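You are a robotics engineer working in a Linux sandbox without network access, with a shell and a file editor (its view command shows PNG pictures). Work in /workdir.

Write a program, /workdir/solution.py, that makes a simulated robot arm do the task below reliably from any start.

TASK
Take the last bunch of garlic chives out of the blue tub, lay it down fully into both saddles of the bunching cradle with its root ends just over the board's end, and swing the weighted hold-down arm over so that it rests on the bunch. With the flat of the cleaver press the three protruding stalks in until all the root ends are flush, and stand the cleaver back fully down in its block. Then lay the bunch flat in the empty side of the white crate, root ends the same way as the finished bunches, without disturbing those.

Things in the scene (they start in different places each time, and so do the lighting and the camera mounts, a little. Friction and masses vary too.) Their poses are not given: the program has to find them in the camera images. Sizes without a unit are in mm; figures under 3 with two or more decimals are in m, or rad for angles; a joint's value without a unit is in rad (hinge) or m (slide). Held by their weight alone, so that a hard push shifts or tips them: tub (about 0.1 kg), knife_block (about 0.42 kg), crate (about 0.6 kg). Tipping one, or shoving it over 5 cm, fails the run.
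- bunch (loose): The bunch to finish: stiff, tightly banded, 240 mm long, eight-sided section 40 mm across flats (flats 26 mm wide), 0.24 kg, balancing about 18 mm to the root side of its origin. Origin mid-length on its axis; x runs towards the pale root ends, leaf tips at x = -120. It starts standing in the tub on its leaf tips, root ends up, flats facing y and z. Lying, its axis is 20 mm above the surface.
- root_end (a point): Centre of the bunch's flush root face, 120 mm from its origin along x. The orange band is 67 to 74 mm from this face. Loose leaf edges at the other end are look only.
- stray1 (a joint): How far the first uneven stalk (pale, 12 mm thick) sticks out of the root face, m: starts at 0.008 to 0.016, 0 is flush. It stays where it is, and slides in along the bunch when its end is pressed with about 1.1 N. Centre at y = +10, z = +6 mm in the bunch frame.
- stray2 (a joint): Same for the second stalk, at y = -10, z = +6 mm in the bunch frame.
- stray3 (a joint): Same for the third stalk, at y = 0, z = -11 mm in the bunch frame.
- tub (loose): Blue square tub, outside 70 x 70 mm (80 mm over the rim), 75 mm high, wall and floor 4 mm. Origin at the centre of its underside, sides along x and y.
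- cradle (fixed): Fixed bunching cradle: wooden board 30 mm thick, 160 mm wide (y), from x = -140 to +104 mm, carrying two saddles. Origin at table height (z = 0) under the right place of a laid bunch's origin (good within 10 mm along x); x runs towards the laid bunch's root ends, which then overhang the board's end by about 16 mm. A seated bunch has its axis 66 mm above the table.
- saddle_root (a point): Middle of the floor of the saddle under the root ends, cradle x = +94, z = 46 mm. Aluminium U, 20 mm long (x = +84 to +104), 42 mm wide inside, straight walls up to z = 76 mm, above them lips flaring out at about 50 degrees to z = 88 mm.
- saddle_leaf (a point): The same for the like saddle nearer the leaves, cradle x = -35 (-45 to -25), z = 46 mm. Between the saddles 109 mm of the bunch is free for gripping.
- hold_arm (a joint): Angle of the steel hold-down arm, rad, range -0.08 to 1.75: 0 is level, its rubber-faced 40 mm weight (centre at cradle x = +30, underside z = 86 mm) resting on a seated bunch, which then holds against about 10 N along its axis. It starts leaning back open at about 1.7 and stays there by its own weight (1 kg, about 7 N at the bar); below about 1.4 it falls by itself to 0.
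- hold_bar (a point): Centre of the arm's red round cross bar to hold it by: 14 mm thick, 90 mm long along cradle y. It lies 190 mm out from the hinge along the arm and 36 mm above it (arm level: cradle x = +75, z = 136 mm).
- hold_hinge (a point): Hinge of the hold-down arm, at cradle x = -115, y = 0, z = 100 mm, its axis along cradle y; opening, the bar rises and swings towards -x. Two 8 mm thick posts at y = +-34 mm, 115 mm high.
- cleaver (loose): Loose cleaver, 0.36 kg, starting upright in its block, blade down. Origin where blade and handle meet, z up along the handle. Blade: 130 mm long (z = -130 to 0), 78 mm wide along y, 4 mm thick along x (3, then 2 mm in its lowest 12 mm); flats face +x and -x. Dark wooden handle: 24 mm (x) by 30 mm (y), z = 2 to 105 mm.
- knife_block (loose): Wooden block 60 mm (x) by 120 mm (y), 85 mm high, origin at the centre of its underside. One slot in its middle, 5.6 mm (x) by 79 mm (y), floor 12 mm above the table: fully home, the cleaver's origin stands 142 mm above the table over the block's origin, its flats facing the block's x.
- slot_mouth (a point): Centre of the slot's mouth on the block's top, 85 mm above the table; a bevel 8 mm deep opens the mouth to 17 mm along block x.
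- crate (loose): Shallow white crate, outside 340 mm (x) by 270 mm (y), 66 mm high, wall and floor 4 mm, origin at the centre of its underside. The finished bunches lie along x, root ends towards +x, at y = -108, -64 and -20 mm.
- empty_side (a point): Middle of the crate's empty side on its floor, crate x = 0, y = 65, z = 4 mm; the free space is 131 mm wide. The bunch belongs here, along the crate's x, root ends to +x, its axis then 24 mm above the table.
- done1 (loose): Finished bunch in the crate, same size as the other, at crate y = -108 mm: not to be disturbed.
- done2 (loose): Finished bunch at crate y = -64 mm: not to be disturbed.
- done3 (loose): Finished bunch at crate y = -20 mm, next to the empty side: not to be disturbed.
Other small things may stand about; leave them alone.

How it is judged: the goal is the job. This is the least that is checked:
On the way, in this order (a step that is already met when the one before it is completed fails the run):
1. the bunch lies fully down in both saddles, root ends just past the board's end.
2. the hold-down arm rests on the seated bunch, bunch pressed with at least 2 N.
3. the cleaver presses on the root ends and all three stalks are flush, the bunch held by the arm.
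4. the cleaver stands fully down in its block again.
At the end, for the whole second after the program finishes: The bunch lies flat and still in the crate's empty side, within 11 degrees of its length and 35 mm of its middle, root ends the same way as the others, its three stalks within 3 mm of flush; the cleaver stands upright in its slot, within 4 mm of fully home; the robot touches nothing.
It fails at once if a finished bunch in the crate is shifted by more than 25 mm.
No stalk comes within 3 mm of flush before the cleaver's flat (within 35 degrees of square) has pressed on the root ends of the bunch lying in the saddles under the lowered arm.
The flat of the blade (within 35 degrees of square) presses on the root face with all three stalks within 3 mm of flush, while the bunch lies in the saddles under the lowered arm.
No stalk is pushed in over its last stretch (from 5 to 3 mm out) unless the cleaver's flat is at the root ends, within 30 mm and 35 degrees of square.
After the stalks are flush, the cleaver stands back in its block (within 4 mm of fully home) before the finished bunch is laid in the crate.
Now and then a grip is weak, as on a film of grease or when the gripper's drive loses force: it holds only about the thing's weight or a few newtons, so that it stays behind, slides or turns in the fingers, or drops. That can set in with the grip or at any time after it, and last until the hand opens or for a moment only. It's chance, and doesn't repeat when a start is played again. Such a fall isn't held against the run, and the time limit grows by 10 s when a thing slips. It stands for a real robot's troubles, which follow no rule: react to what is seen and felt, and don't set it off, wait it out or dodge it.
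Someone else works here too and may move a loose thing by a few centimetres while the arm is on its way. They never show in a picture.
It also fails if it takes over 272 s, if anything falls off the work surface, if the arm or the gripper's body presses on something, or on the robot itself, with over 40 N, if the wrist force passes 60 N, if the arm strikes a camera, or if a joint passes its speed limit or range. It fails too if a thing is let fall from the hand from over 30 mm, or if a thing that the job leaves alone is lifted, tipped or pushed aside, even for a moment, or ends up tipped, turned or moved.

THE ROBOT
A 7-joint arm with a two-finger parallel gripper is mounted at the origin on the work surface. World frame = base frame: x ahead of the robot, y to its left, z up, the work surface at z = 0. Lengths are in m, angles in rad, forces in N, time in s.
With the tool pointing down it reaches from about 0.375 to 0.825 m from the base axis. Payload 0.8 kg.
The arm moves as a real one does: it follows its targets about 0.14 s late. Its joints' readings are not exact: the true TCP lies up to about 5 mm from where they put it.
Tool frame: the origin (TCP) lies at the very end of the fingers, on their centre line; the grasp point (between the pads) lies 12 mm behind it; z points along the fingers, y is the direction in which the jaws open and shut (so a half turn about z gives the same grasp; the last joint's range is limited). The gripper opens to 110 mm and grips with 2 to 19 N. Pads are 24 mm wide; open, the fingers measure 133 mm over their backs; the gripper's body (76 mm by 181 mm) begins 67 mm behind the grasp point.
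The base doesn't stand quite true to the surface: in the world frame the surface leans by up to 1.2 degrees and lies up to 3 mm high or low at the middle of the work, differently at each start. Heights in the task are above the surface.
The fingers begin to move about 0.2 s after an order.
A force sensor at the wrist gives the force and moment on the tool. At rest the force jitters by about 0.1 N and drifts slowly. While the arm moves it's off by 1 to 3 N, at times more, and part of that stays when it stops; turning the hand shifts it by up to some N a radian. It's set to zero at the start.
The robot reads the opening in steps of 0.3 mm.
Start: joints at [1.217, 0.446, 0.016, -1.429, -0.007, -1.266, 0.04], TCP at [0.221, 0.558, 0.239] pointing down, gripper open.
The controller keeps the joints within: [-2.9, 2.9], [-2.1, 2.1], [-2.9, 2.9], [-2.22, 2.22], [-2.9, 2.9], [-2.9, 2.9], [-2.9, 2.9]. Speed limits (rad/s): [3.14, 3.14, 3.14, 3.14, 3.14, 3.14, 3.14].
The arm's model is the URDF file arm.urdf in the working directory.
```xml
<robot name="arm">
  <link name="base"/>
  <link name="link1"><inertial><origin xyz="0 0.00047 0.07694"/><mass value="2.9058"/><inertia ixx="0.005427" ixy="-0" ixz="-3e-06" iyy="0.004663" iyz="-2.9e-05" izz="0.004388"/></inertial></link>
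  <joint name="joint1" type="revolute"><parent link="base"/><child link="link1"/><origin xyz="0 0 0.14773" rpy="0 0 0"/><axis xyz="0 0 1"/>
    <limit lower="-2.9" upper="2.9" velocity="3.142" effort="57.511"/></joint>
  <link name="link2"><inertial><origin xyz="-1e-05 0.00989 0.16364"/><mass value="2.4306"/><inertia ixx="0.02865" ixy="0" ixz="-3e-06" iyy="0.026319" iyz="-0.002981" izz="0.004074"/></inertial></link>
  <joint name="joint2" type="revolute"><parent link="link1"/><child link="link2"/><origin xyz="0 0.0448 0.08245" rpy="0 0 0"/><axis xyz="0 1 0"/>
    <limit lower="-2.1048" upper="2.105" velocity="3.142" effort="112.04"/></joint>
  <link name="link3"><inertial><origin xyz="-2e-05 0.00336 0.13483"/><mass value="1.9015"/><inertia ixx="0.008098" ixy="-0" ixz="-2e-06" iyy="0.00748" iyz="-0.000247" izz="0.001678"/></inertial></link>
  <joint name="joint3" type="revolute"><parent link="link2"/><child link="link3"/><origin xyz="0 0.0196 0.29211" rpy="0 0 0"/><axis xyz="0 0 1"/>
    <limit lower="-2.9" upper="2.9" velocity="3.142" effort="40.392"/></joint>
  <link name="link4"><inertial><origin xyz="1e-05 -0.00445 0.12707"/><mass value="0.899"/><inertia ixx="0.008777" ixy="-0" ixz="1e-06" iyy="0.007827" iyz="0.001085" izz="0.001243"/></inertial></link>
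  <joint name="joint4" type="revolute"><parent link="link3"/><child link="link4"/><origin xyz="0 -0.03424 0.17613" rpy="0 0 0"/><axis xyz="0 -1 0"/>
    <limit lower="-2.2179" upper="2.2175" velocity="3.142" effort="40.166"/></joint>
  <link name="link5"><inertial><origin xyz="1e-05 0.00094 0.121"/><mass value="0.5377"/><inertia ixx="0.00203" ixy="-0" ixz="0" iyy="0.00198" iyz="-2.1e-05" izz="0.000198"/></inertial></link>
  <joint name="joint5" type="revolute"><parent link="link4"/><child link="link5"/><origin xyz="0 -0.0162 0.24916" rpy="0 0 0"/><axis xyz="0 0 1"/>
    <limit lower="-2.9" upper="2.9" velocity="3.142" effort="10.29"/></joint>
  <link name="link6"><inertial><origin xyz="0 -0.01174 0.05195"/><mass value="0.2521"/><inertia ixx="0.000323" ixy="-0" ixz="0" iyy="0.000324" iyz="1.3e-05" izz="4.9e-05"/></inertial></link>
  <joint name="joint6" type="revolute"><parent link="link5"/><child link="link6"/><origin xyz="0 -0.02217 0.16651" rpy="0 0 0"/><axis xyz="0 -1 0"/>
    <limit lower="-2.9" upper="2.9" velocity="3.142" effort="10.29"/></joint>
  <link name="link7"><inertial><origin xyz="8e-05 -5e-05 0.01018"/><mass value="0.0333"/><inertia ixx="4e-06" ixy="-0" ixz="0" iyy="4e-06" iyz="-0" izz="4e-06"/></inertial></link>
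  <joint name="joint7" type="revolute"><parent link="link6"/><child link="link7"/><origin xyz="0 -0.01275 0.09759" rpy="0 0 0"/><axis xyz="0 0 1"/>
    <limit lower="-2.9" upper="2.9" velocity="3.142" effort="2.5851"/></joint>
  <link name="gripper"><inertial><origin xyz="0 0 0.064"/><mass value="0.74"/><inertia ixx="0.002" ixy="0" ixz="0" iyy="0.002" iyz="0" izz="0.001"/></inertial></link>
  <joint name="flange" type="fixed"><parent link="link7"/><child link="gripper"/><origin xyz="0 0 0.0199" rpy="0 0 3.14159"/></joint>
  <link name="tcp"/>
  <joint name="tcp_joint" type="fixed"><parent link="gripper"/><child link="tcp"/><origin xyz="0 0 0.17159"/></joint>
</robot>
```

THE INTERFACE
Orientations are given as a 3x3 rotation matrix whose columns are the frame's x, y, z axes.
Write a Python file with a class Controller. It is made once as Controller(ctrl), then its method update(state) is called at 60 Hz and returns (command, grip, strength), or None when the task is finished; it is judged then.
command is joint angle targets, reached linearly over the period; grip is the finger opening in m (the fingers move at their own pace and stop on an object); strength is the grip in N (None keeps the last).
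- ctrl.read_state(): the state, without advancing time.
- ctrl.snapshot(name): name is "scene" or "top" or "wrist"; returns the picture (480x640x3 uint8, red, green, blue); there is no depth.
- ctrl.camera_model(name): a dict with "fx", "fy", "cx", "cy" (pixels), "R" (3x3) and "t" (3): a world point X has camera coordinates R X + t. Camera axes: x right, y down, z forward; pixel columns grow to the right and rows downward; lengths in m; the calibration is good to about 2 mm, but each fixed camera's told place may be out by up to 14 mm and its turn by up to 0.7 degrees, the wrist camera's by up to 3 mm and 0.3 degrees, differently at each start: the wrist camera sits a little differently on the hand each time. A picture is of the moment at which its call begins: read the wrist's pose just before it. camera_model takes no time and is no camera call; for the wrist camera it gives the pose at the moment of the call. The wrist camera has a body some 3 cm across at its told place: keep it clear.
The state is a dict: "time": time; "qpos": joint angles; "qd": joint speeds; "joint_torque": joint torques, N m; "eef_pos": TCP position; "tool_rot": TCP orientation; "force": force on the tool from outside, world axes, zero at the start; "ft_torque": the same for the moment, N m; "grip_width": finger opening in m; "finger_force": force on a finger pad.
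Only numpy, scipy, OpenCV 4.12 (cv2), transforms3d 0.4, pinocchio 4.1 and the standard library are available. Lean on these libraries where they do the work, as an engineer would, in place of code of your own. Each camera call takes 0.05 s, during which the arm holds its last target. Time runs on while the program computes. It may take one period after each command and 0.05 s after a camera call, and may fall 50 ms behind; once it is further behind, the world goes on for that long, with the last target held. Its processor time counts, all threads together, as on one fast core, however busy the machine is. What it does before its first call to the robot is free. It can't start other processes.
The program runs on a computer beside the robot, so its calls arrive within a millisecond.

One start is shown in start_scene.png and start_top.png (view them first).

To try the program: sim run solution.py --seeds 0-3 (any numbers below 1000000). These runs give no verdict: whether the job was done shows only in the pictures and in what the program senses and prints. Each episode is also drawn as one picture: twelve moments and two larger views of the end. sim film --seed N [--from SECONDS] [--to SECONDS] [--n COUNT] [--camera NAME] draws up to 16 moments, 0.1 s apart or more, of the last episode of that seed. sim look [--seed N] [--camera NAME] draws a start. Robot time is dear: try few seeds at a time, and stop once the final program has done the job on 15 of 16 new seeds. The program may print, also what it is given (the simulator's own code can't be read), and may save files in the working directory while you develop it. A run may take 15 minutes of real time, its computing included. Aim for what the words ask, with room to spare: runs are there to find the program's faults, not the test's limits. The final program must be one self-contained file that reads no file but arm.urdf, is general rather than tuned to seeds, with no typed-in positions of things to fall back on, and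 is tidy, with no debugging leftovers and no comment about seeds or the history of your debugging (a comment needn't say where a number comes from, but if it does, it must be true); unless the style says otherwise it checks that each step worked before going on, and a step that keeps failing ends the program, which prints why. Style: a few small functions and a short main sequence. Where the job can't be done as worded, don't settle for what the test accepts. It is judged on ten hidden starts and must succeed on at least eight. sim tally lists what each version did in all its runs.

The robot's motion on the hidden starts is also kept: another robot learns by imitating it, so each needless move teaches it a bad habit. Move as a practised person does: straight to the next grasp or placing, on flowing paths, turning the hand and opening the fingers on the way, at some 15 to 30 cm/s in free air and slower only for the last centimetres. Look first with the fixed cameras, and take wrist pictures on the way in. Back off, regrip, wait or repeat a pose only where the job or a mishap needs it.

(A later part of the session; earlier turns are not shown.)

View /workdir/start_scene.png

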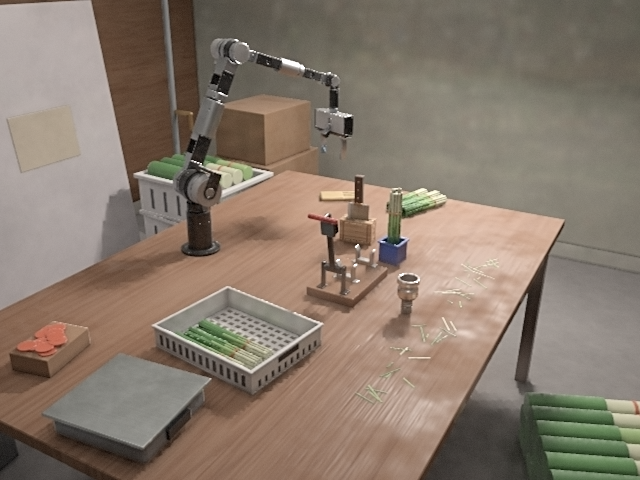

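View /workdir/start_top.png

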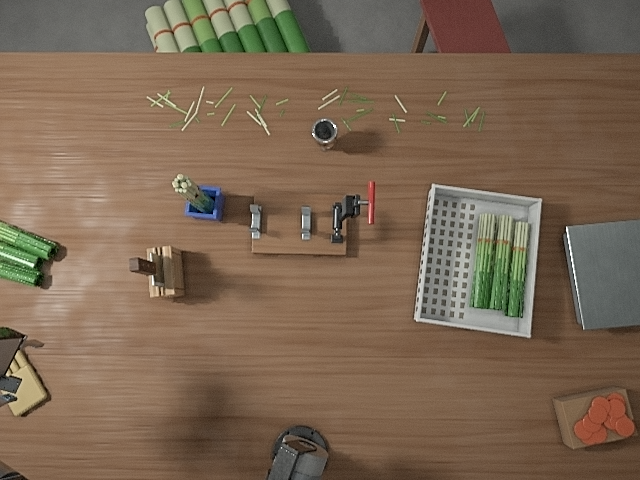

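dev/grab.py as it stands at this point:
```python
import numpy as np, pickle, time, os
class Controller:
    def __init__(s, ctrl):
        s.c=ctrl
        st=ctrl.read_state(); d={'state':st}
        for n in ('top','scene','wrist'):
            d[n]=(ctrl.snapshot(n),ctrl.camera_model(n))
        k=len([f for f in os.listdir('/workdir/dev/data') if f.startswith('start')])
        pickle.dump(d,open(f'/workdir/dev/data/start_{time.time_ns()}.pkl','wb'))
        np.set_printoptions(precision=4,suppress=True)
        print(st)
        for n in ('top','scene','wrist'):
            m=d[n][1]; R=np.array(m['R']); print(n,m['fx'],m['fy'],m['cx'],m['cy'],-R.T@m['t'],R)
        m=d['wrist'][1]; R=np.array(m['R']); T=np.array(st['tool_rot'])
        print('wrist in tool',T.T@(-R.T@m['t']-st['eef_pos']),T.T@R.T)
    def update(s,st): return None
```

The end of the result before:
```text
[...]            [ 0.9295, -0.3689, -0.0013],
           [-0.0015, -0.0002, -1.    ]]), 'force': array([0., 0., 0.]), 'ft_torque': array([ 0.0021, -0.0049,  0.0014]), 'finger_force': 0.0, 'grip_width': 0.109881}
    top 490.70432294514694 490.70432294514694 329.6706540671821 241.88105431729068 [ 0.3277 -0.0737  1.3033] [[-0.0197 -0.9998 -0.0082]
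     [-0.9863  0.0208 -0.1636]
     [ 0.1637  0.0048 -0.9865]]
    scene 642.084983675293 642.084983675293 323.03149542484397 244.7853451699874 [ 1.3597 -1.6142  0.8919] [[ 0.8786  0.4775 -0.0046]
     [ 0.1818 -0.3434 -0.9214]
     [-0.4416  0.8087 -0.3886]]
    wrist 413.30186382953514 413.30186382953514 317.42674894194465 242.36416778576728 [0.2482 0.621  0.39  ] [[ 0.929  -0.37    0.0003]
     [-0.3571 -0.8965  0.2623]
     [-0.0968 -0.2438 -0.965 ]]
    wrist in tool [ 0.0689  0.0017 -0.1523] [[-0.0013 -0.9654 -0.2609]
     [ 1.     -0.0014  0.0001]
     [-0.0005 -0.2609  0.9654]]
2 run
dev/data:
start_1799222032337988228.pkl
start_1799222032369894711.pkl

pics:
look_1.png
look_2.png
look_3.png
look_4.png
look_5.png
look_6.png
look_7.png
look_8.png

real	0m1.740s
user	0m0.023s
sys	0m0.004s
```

```bash
cd /workdir; cat > dev/grab.py <<'E'
import numpy as np, pickle, time, os
class Controller:
    def __init__(s, ctrl):
        st=ctrl.read_state(); d={'state':st}
        for n in ('top','scene','wrist'):
            d[n]=(ctrl.snapshot(n),ctrl.camera_model(n))
        pickle.dump(d,open(f'/workdir/dev/data/start_{time.time_ns()}.pkl','wb'))
    def update(s,st): return None
E
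rm dev/data/*; for s in $(seq 0 19); do sim run dev/grab.py --seeds $s >/dev/null; mv dev/data/start_* dev/data/s$s.pkl; done
python3 -c "
import cv2,numpy as np,pickle
D=[pickle.load(open(f'dev/data/s{i}.pkl','rb')) for i in range(20)]
t=[d['top'][0][100:370,70:560,::-1] for d in D]
cv2.imwrite('m.png',np.vstack([np.hstack(t[i*4:i*4+4]) for i in range(5)]))
t=[cv2.resize(d['scene'][0][150:330,280:460,::-1],None,fx=4,fy=4,interpolation=cv2.INTER_CUBIC) for d in D]
cv2.imwrite('m2.png',np.hstack(t[:2]))
"
```

View /workdir/m.png

View /workdir/m2.png

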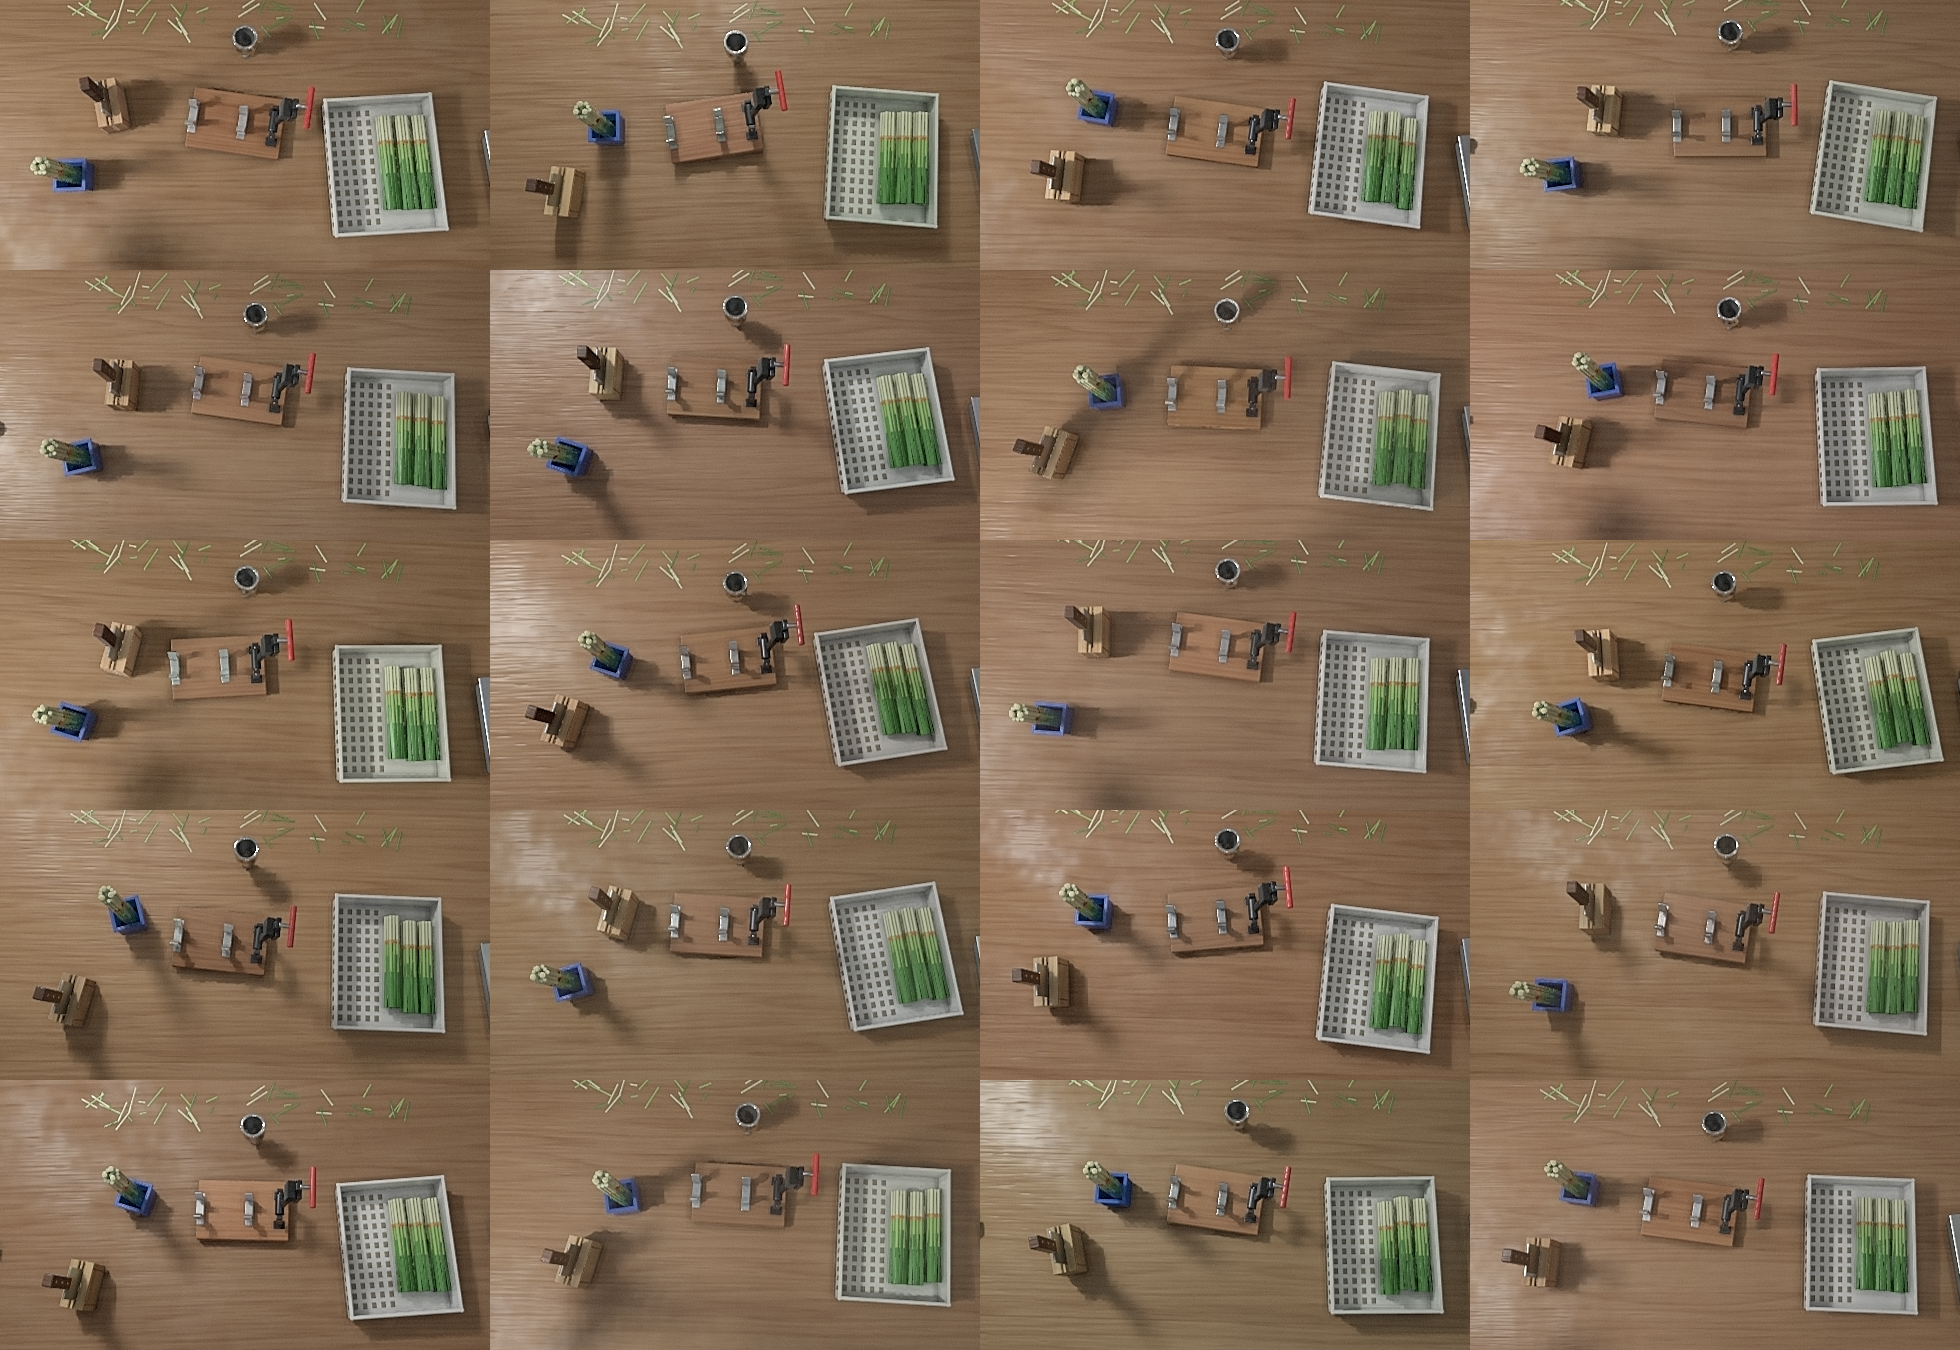

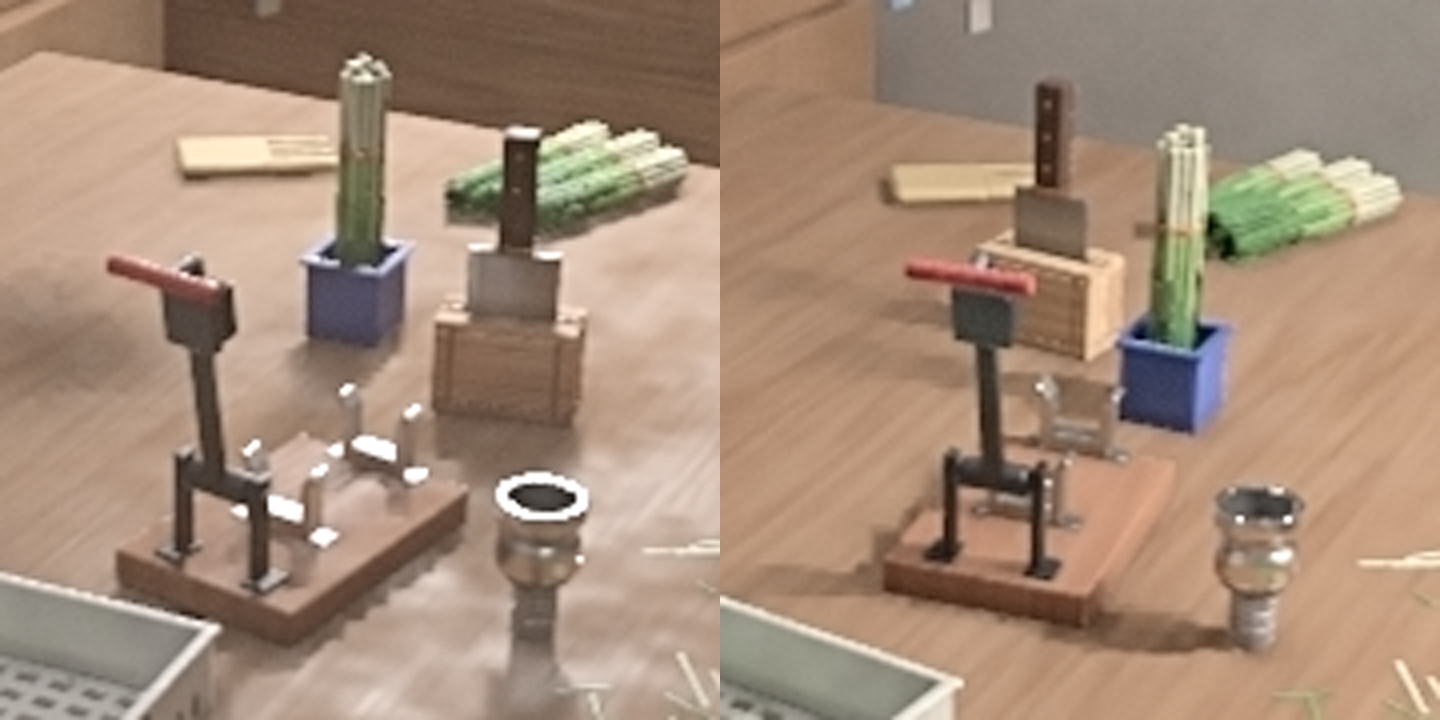

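```bash
cd /workdir; cat > dev/mot.py <<'E'
import numpy as np, pinocchio as pin, pickle
from collections import deque
from scipy.interpolate import BSpline
DT=1/60
def pose(p=(0,0,0), r=(0,0,0)):
    T=np.eye(4); T[:3,:3]=pin.exp3(np.array(r,float)); T[:3,3]=p; return T
def down(p,yaw,pitch=0):
    return pose(p,(0,0,yaw))@pose(r=(0,pitch,0))@pose(r=(np.pi,0,0))
model=pin.buildModelFromUrdf('/workdir/arm.urdf'); data=model.createData(); fid=model.getFrameId('tcp')
def fk(q):
    pin.framesForwardKinematics(model,data,q); return data.oMf[fid].homogeneous.copy()
def ik(T,q,n=3,k=0.02):
    q=q.copy()
    for _ in range(n):
        C=fk(q); e=np.r_[T[:3,3]-C[:3,3],pin.log3(T[:3,:3]@C[:3,:3].T)]
        J=pin.computeFrameJacobian(model,data,q,fid,pin.LOCAL_WORLD_ALIGNED)
        Ji=J.T@np.linalg.inv(J@J.T+1e-5*np.eye(6))
        z=np.zeros(7); z[2]=-k*q[2]
        q+=Ji@e+z-Ji@(J@z)
    return q
class Base:
    def __init__(s,ctrl):
        s.c=ctrl; s.st=ctrl.read_state(); s.q=np.array(s.st['qpos']); s.ref=fk(s.q)
        s.hist=deque([s.ref]*23,23); w=np.convolve(np.ones(12),np.ones(12)); s.w=w/w.sum()
        s.grip=.11; s.force=19; s.log=[]; s.pics=[]; s.g=s.main()
    def tick(s):
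        s.hist.append(s.ref); T=np.tensordot(s.w,np.array(s.hist),1); u,_,v=np.linalg.svd(T[:3,:3]); T[:3,:3]=u@v
        s.q=ik(T,s.q); s.log.append((s.st,T,s.q)); yield s.q,s.grip,s.force
    def go(s,T,v=.25,w=1.2,cb=None):
        A=s.ref; r=pin.log3(A[:3,:3].T@T[:3,:3]); n=int(max(np.linalg.norm(T[:3,3]-A[:3,3])/v,np.linalg.norm(r)/w)/DT)+1
        for i in range(1,n+1):
            R=A@pose(r=r*i/n); R[:3,3]=A[:3,3]+(T[:3,3]-A[:3,3])*i/n; s.ref=R
            if cb and cb(i,n): return
            yield from s.tick()
    def wait(s,t):
        for _ in range(int(t/DT)): yield from s.tick()
    def snap(s,n='wrist'):
        st=s.c.read_state(); m=s.c.camera_model(n); s.pics.append((s.c.snapshot(n),m,st))
    def update(s,st):
        s.st=st
        r=next(s.g,None)
        if r is None: pickle.dump((s.log,s.pics),open('/workdir/dev/data/exp.pkl','wb'))
        return r
E
python3 - <<'E'
import pickle,numpy as np
d=pickle.load(open('/workdir/dev/data/s0.pkl','rb')); m=d['top'][1]
def bp(u,v,z):
    R=np.array(m['R']);c=-R.T@m['t'];r=R.T@[(u-m['cx'])/m['fx'],(v-m['cy'])/m['fy'],1];return (c+r*(z-c[2])/r[2]).round(3)
print('tub',bp(139,274,.075),'handle',bp(157,184,.247),'saddle',bp(263,216,.06),bp(313,222,.06),'bar',bp(380,207,.284),'crate',bp(455,265,.066))
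E
```

```text
tub [0.47  0.382 0.075] handle [0.649 0.284 0.247] saddle [0.617 0.077 0.06 ] [ 0.599 -0.052  0.06 ] bar [ 0.581 -0.202  0.284] crate [ 0.482 -0.406  0.066]
```

```bash
cd /workdir; cat > dev/e1.py <<'E'
import sys; sys.path.insert(0,'/workdir/dev')
from mot import *
class Controller(Base):
    def main(s):
        h=np.pi/2
        s.snap()
        for T in [down((.45,.36,.34),0),down((.62,.28,.36),0),down((.62,.28,.29),0),down((.61,.17,.25),h,.5),down((.60,.03,.20),h,.5),down((.60,.0,.18),h),down((.59,-.05,.33),h),down((.58,-.2,.36),h),down((.58,-.2,.38),0),down((.42,-.1,.3),0),down((.46,-.37,.2),0)]:
            yield from s.go(T,cb=lambda i,n:s.snap() if i==n//2+5 else None)
            yield from s.wait(.9); s.snap()
E
sim run dev/e1.py --seeds 0; cp dev/data/exp.pkl dev/data/e1.pkl; python3 - <<'E'
import pickle,numpy as np,cv2
log,pics=pickle.load(open('/workdir/dev/data/e1.pkl','rb'))
t=[p[0][:,:,::-1] for p in pics[2::2]]+[pics[5][0][:,:,::-1]]
print(len(pics),len(t))
cv2.imwrite('m.png',np.vstack([np.hstack(t[i*3:i*3+3]) for i in range(4)]))
E
```

View /workdir/m.png

```text
seed 0: ran (21.67 s)
  peaks (forces smoothed over 0.04 s; joint_speed as a share of its limit): {'wrist_N': 0.96, 'joint_speed': 0.38}
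seed 0 drawn, picture: /workdir/pics/film_23_0.png
1 run
23 12
```

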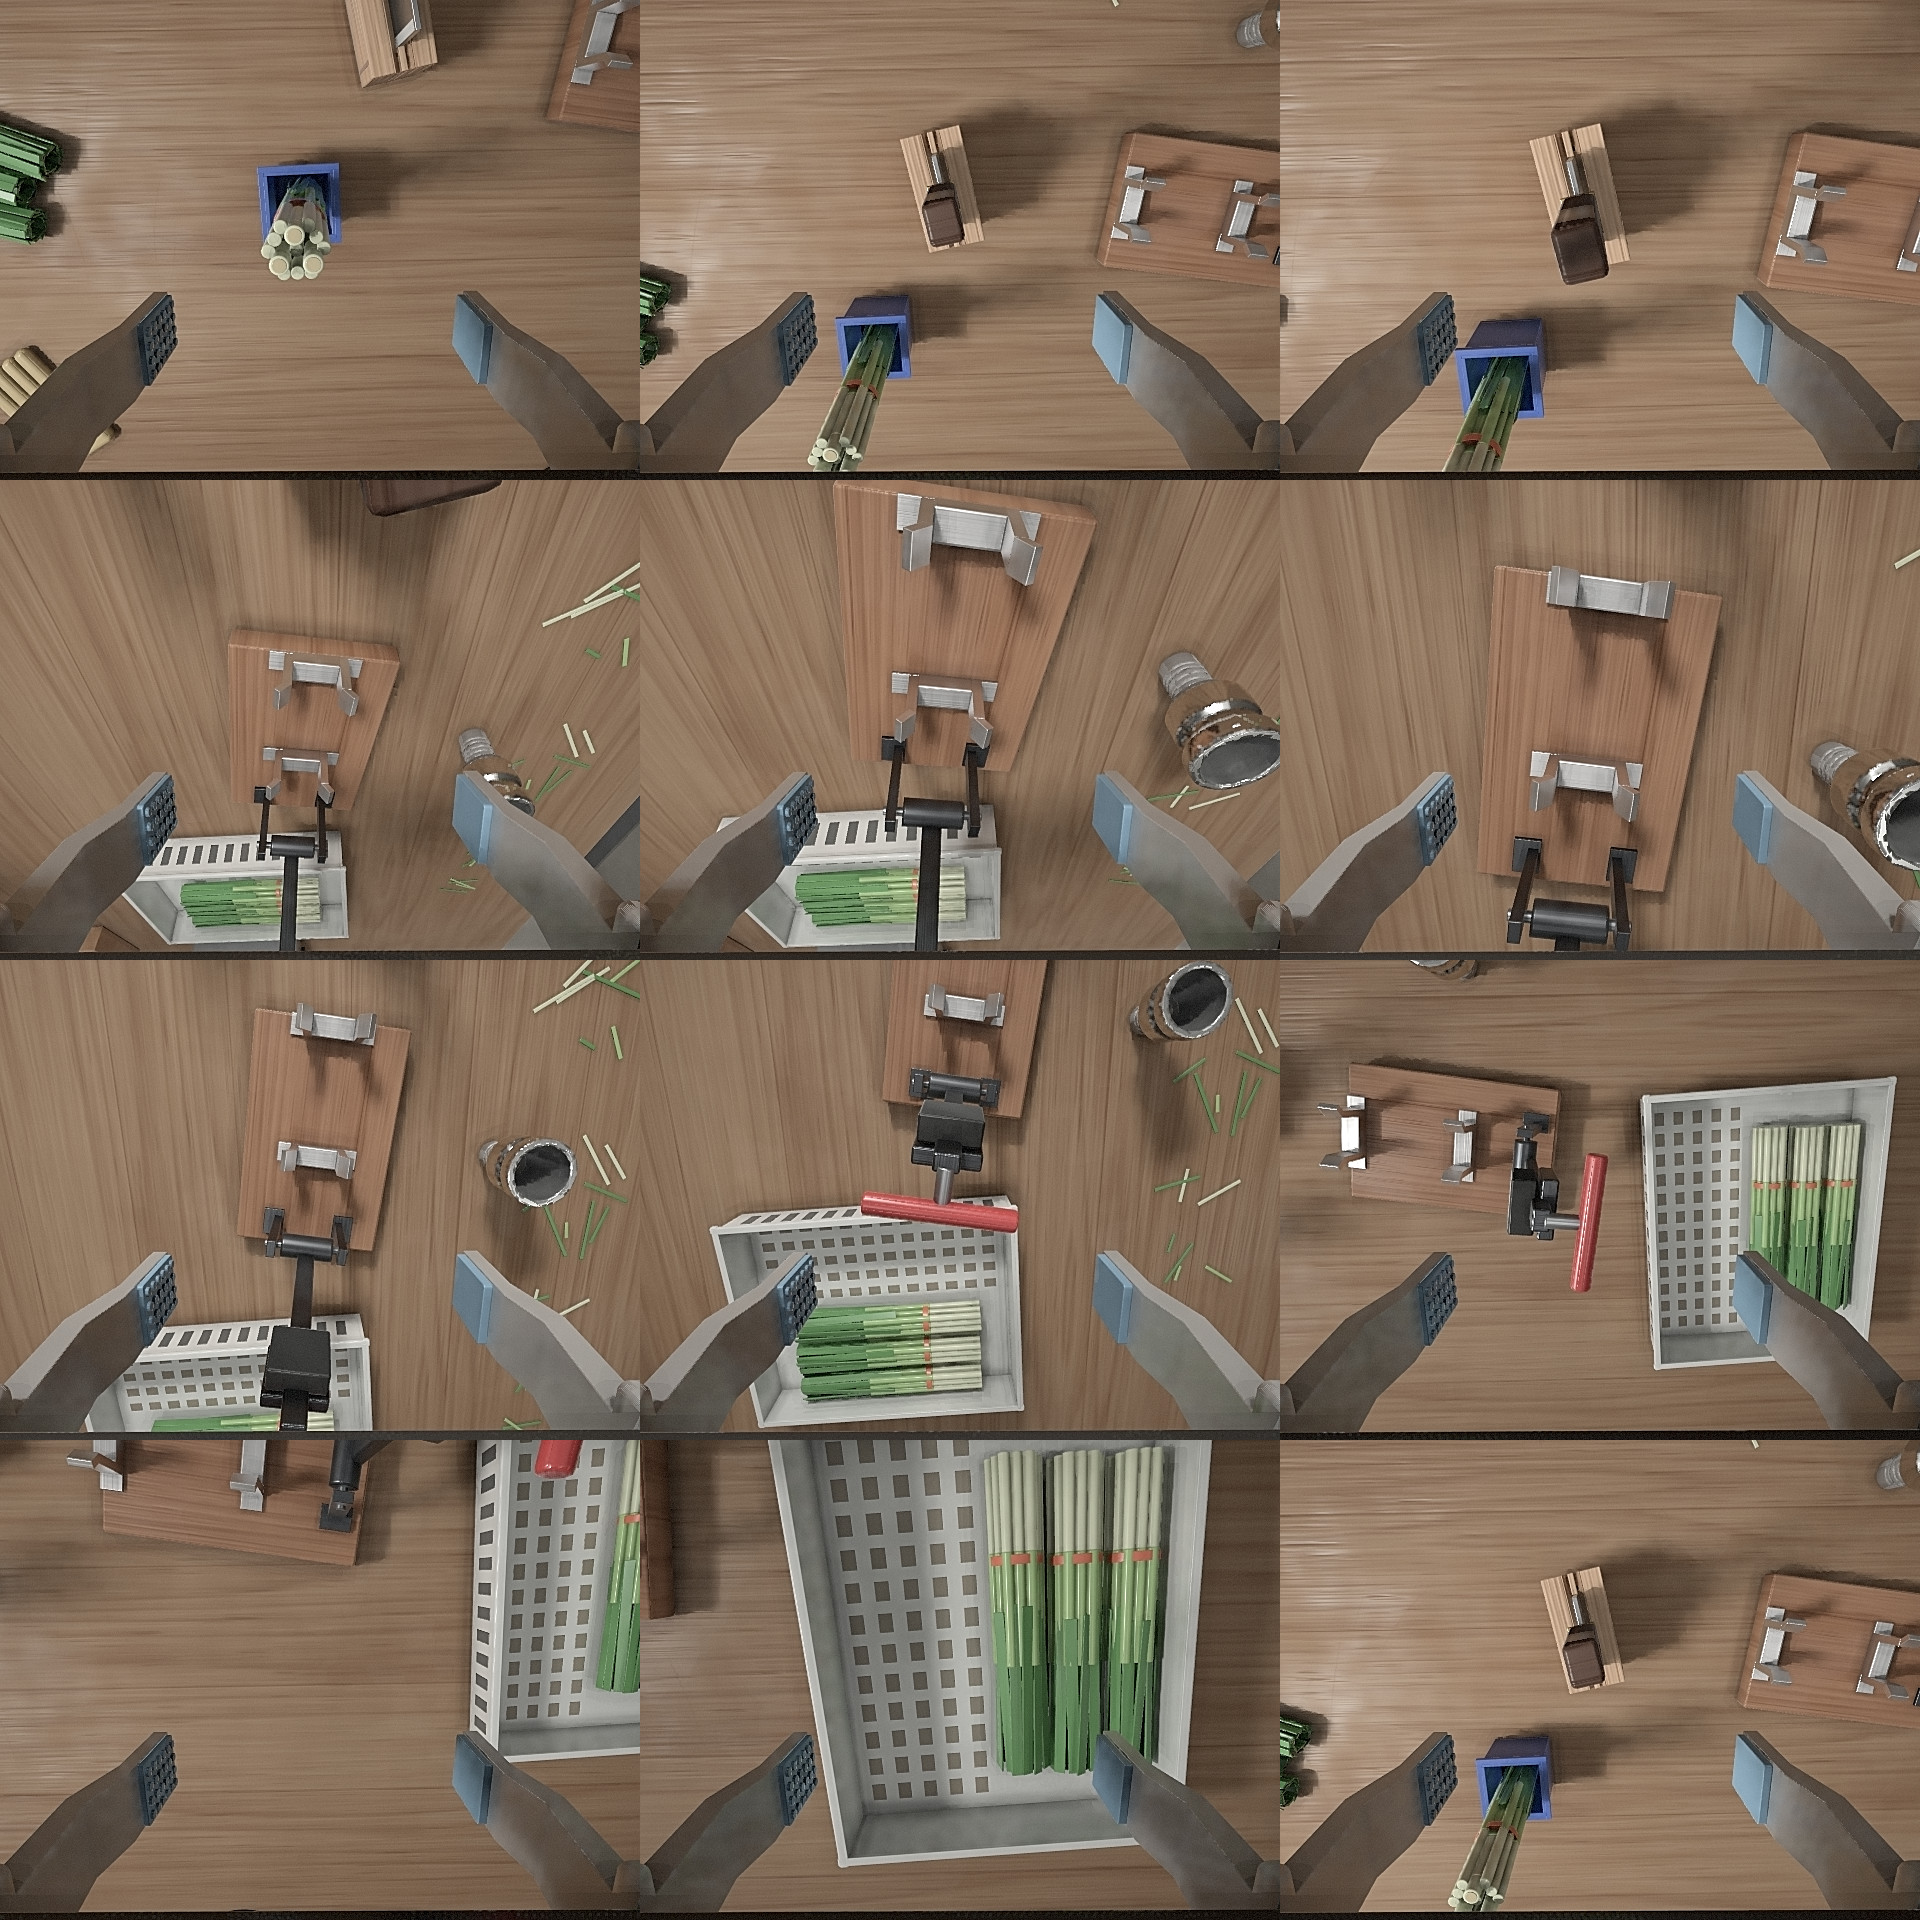

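```bash
cd /workdir; cat > dev/plot.py <<'E'
import cv2,numpy as np
def plot(panels,fn='m.png',W=1600,H=260):
    out=[]
    C=[(0,0,220),(0,160,0),(220,0,0),(0,0,0),(200,0,200),(0,160,200),(160,160,0),(128,128,128)]
    for name,t,Y in panels:
        Y=np.array(Y,float).reshape(len(t),-1); t=np.array(t); im=np.full((H,W,3),255,np.uint8)
        lo,hi=np.nanmin(Y),np.nanmax(Y)+1e-9
        X=lambda t_:70+(t_-t[0])/(t[-1]-t[0])*(W-80); F=lambda y:H-20-(y-lo)/(hi-lo)*(H-40)
        for v in np.linspace(lo,hi,5):
            cv2.line(im,(70,int(F(v))),(W,int(F(v))),(225,225,225)); cv2.putText(im,f'{v:.3g}',(2,int(F(v))+4),0,.45,(0,0,0))
        step=[s for s in (.1,.2,.5,1,2,5,10) if (t[-1]-t[0])/s<36][0]
        for v in np.arange(np.ceil(t[0]/step)*step,t[-1],step):
            cv2.line(im,(int(X(v)),0),(int(X(v)),H),(225,225,225)); cv2.putText(im,f'{v:.3g}',(int(X(v)),H-4),0,.4,(0,0,0))
        for k in range(Y.shape[1]): cv2.polylines(im,[np.c_[X(t),F(Y[:,k])].astype(np.int32)],False,C[k%8],1,cv2.LINE_AA)
        cv2.putText(im,name,(80,14),0,.5,(0,0,0)); out.append(im)
    cv2.imwrite(fn,np.vstack(out))
E
python3 - <<'E'
import sys; sys.path.insert(0,'dev')
from plot import *
import pickle
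log,pics=pickle.load(open('/workdir/dev/data/e1.pkl','rb'))
t=[l[0]['time'] for l in log]
P=np.array([l[0]['eef_pos'] for l in log])
plot([('speed',t[1:],np.linalg.norm(np.diff(P,axis=0),axis=1)/np.diff(t)),('err mm clipped',t,np.clip([1000*(l[0]['eef_pos']-l[1][:3,3]) for l in log],-3,3)),('force',t,[l[0]['force'] for l in log]),('torque',t,[l[0]['ft_torque'] for l in log]),('q',t,[l[2] for l in log])])
z=lambda i,x,y,w,h,f:cv2.resize(pics[i][0][y:y+h,x:x+w,::-1],None,fx=f,fy=f,interpolation=cv2.INTER_CUBIC)
cv2.imwrite('m2.png',np.vstack([np.hstack([z(6,220,100,200,200,4),z(10,230,0,200,200,4)]),np.hstack([z(16,200,80,200,200,4),z(2,200,130,200,200,4)])]))
E
```

View /workdir/m.png

View /workdir/m2.png

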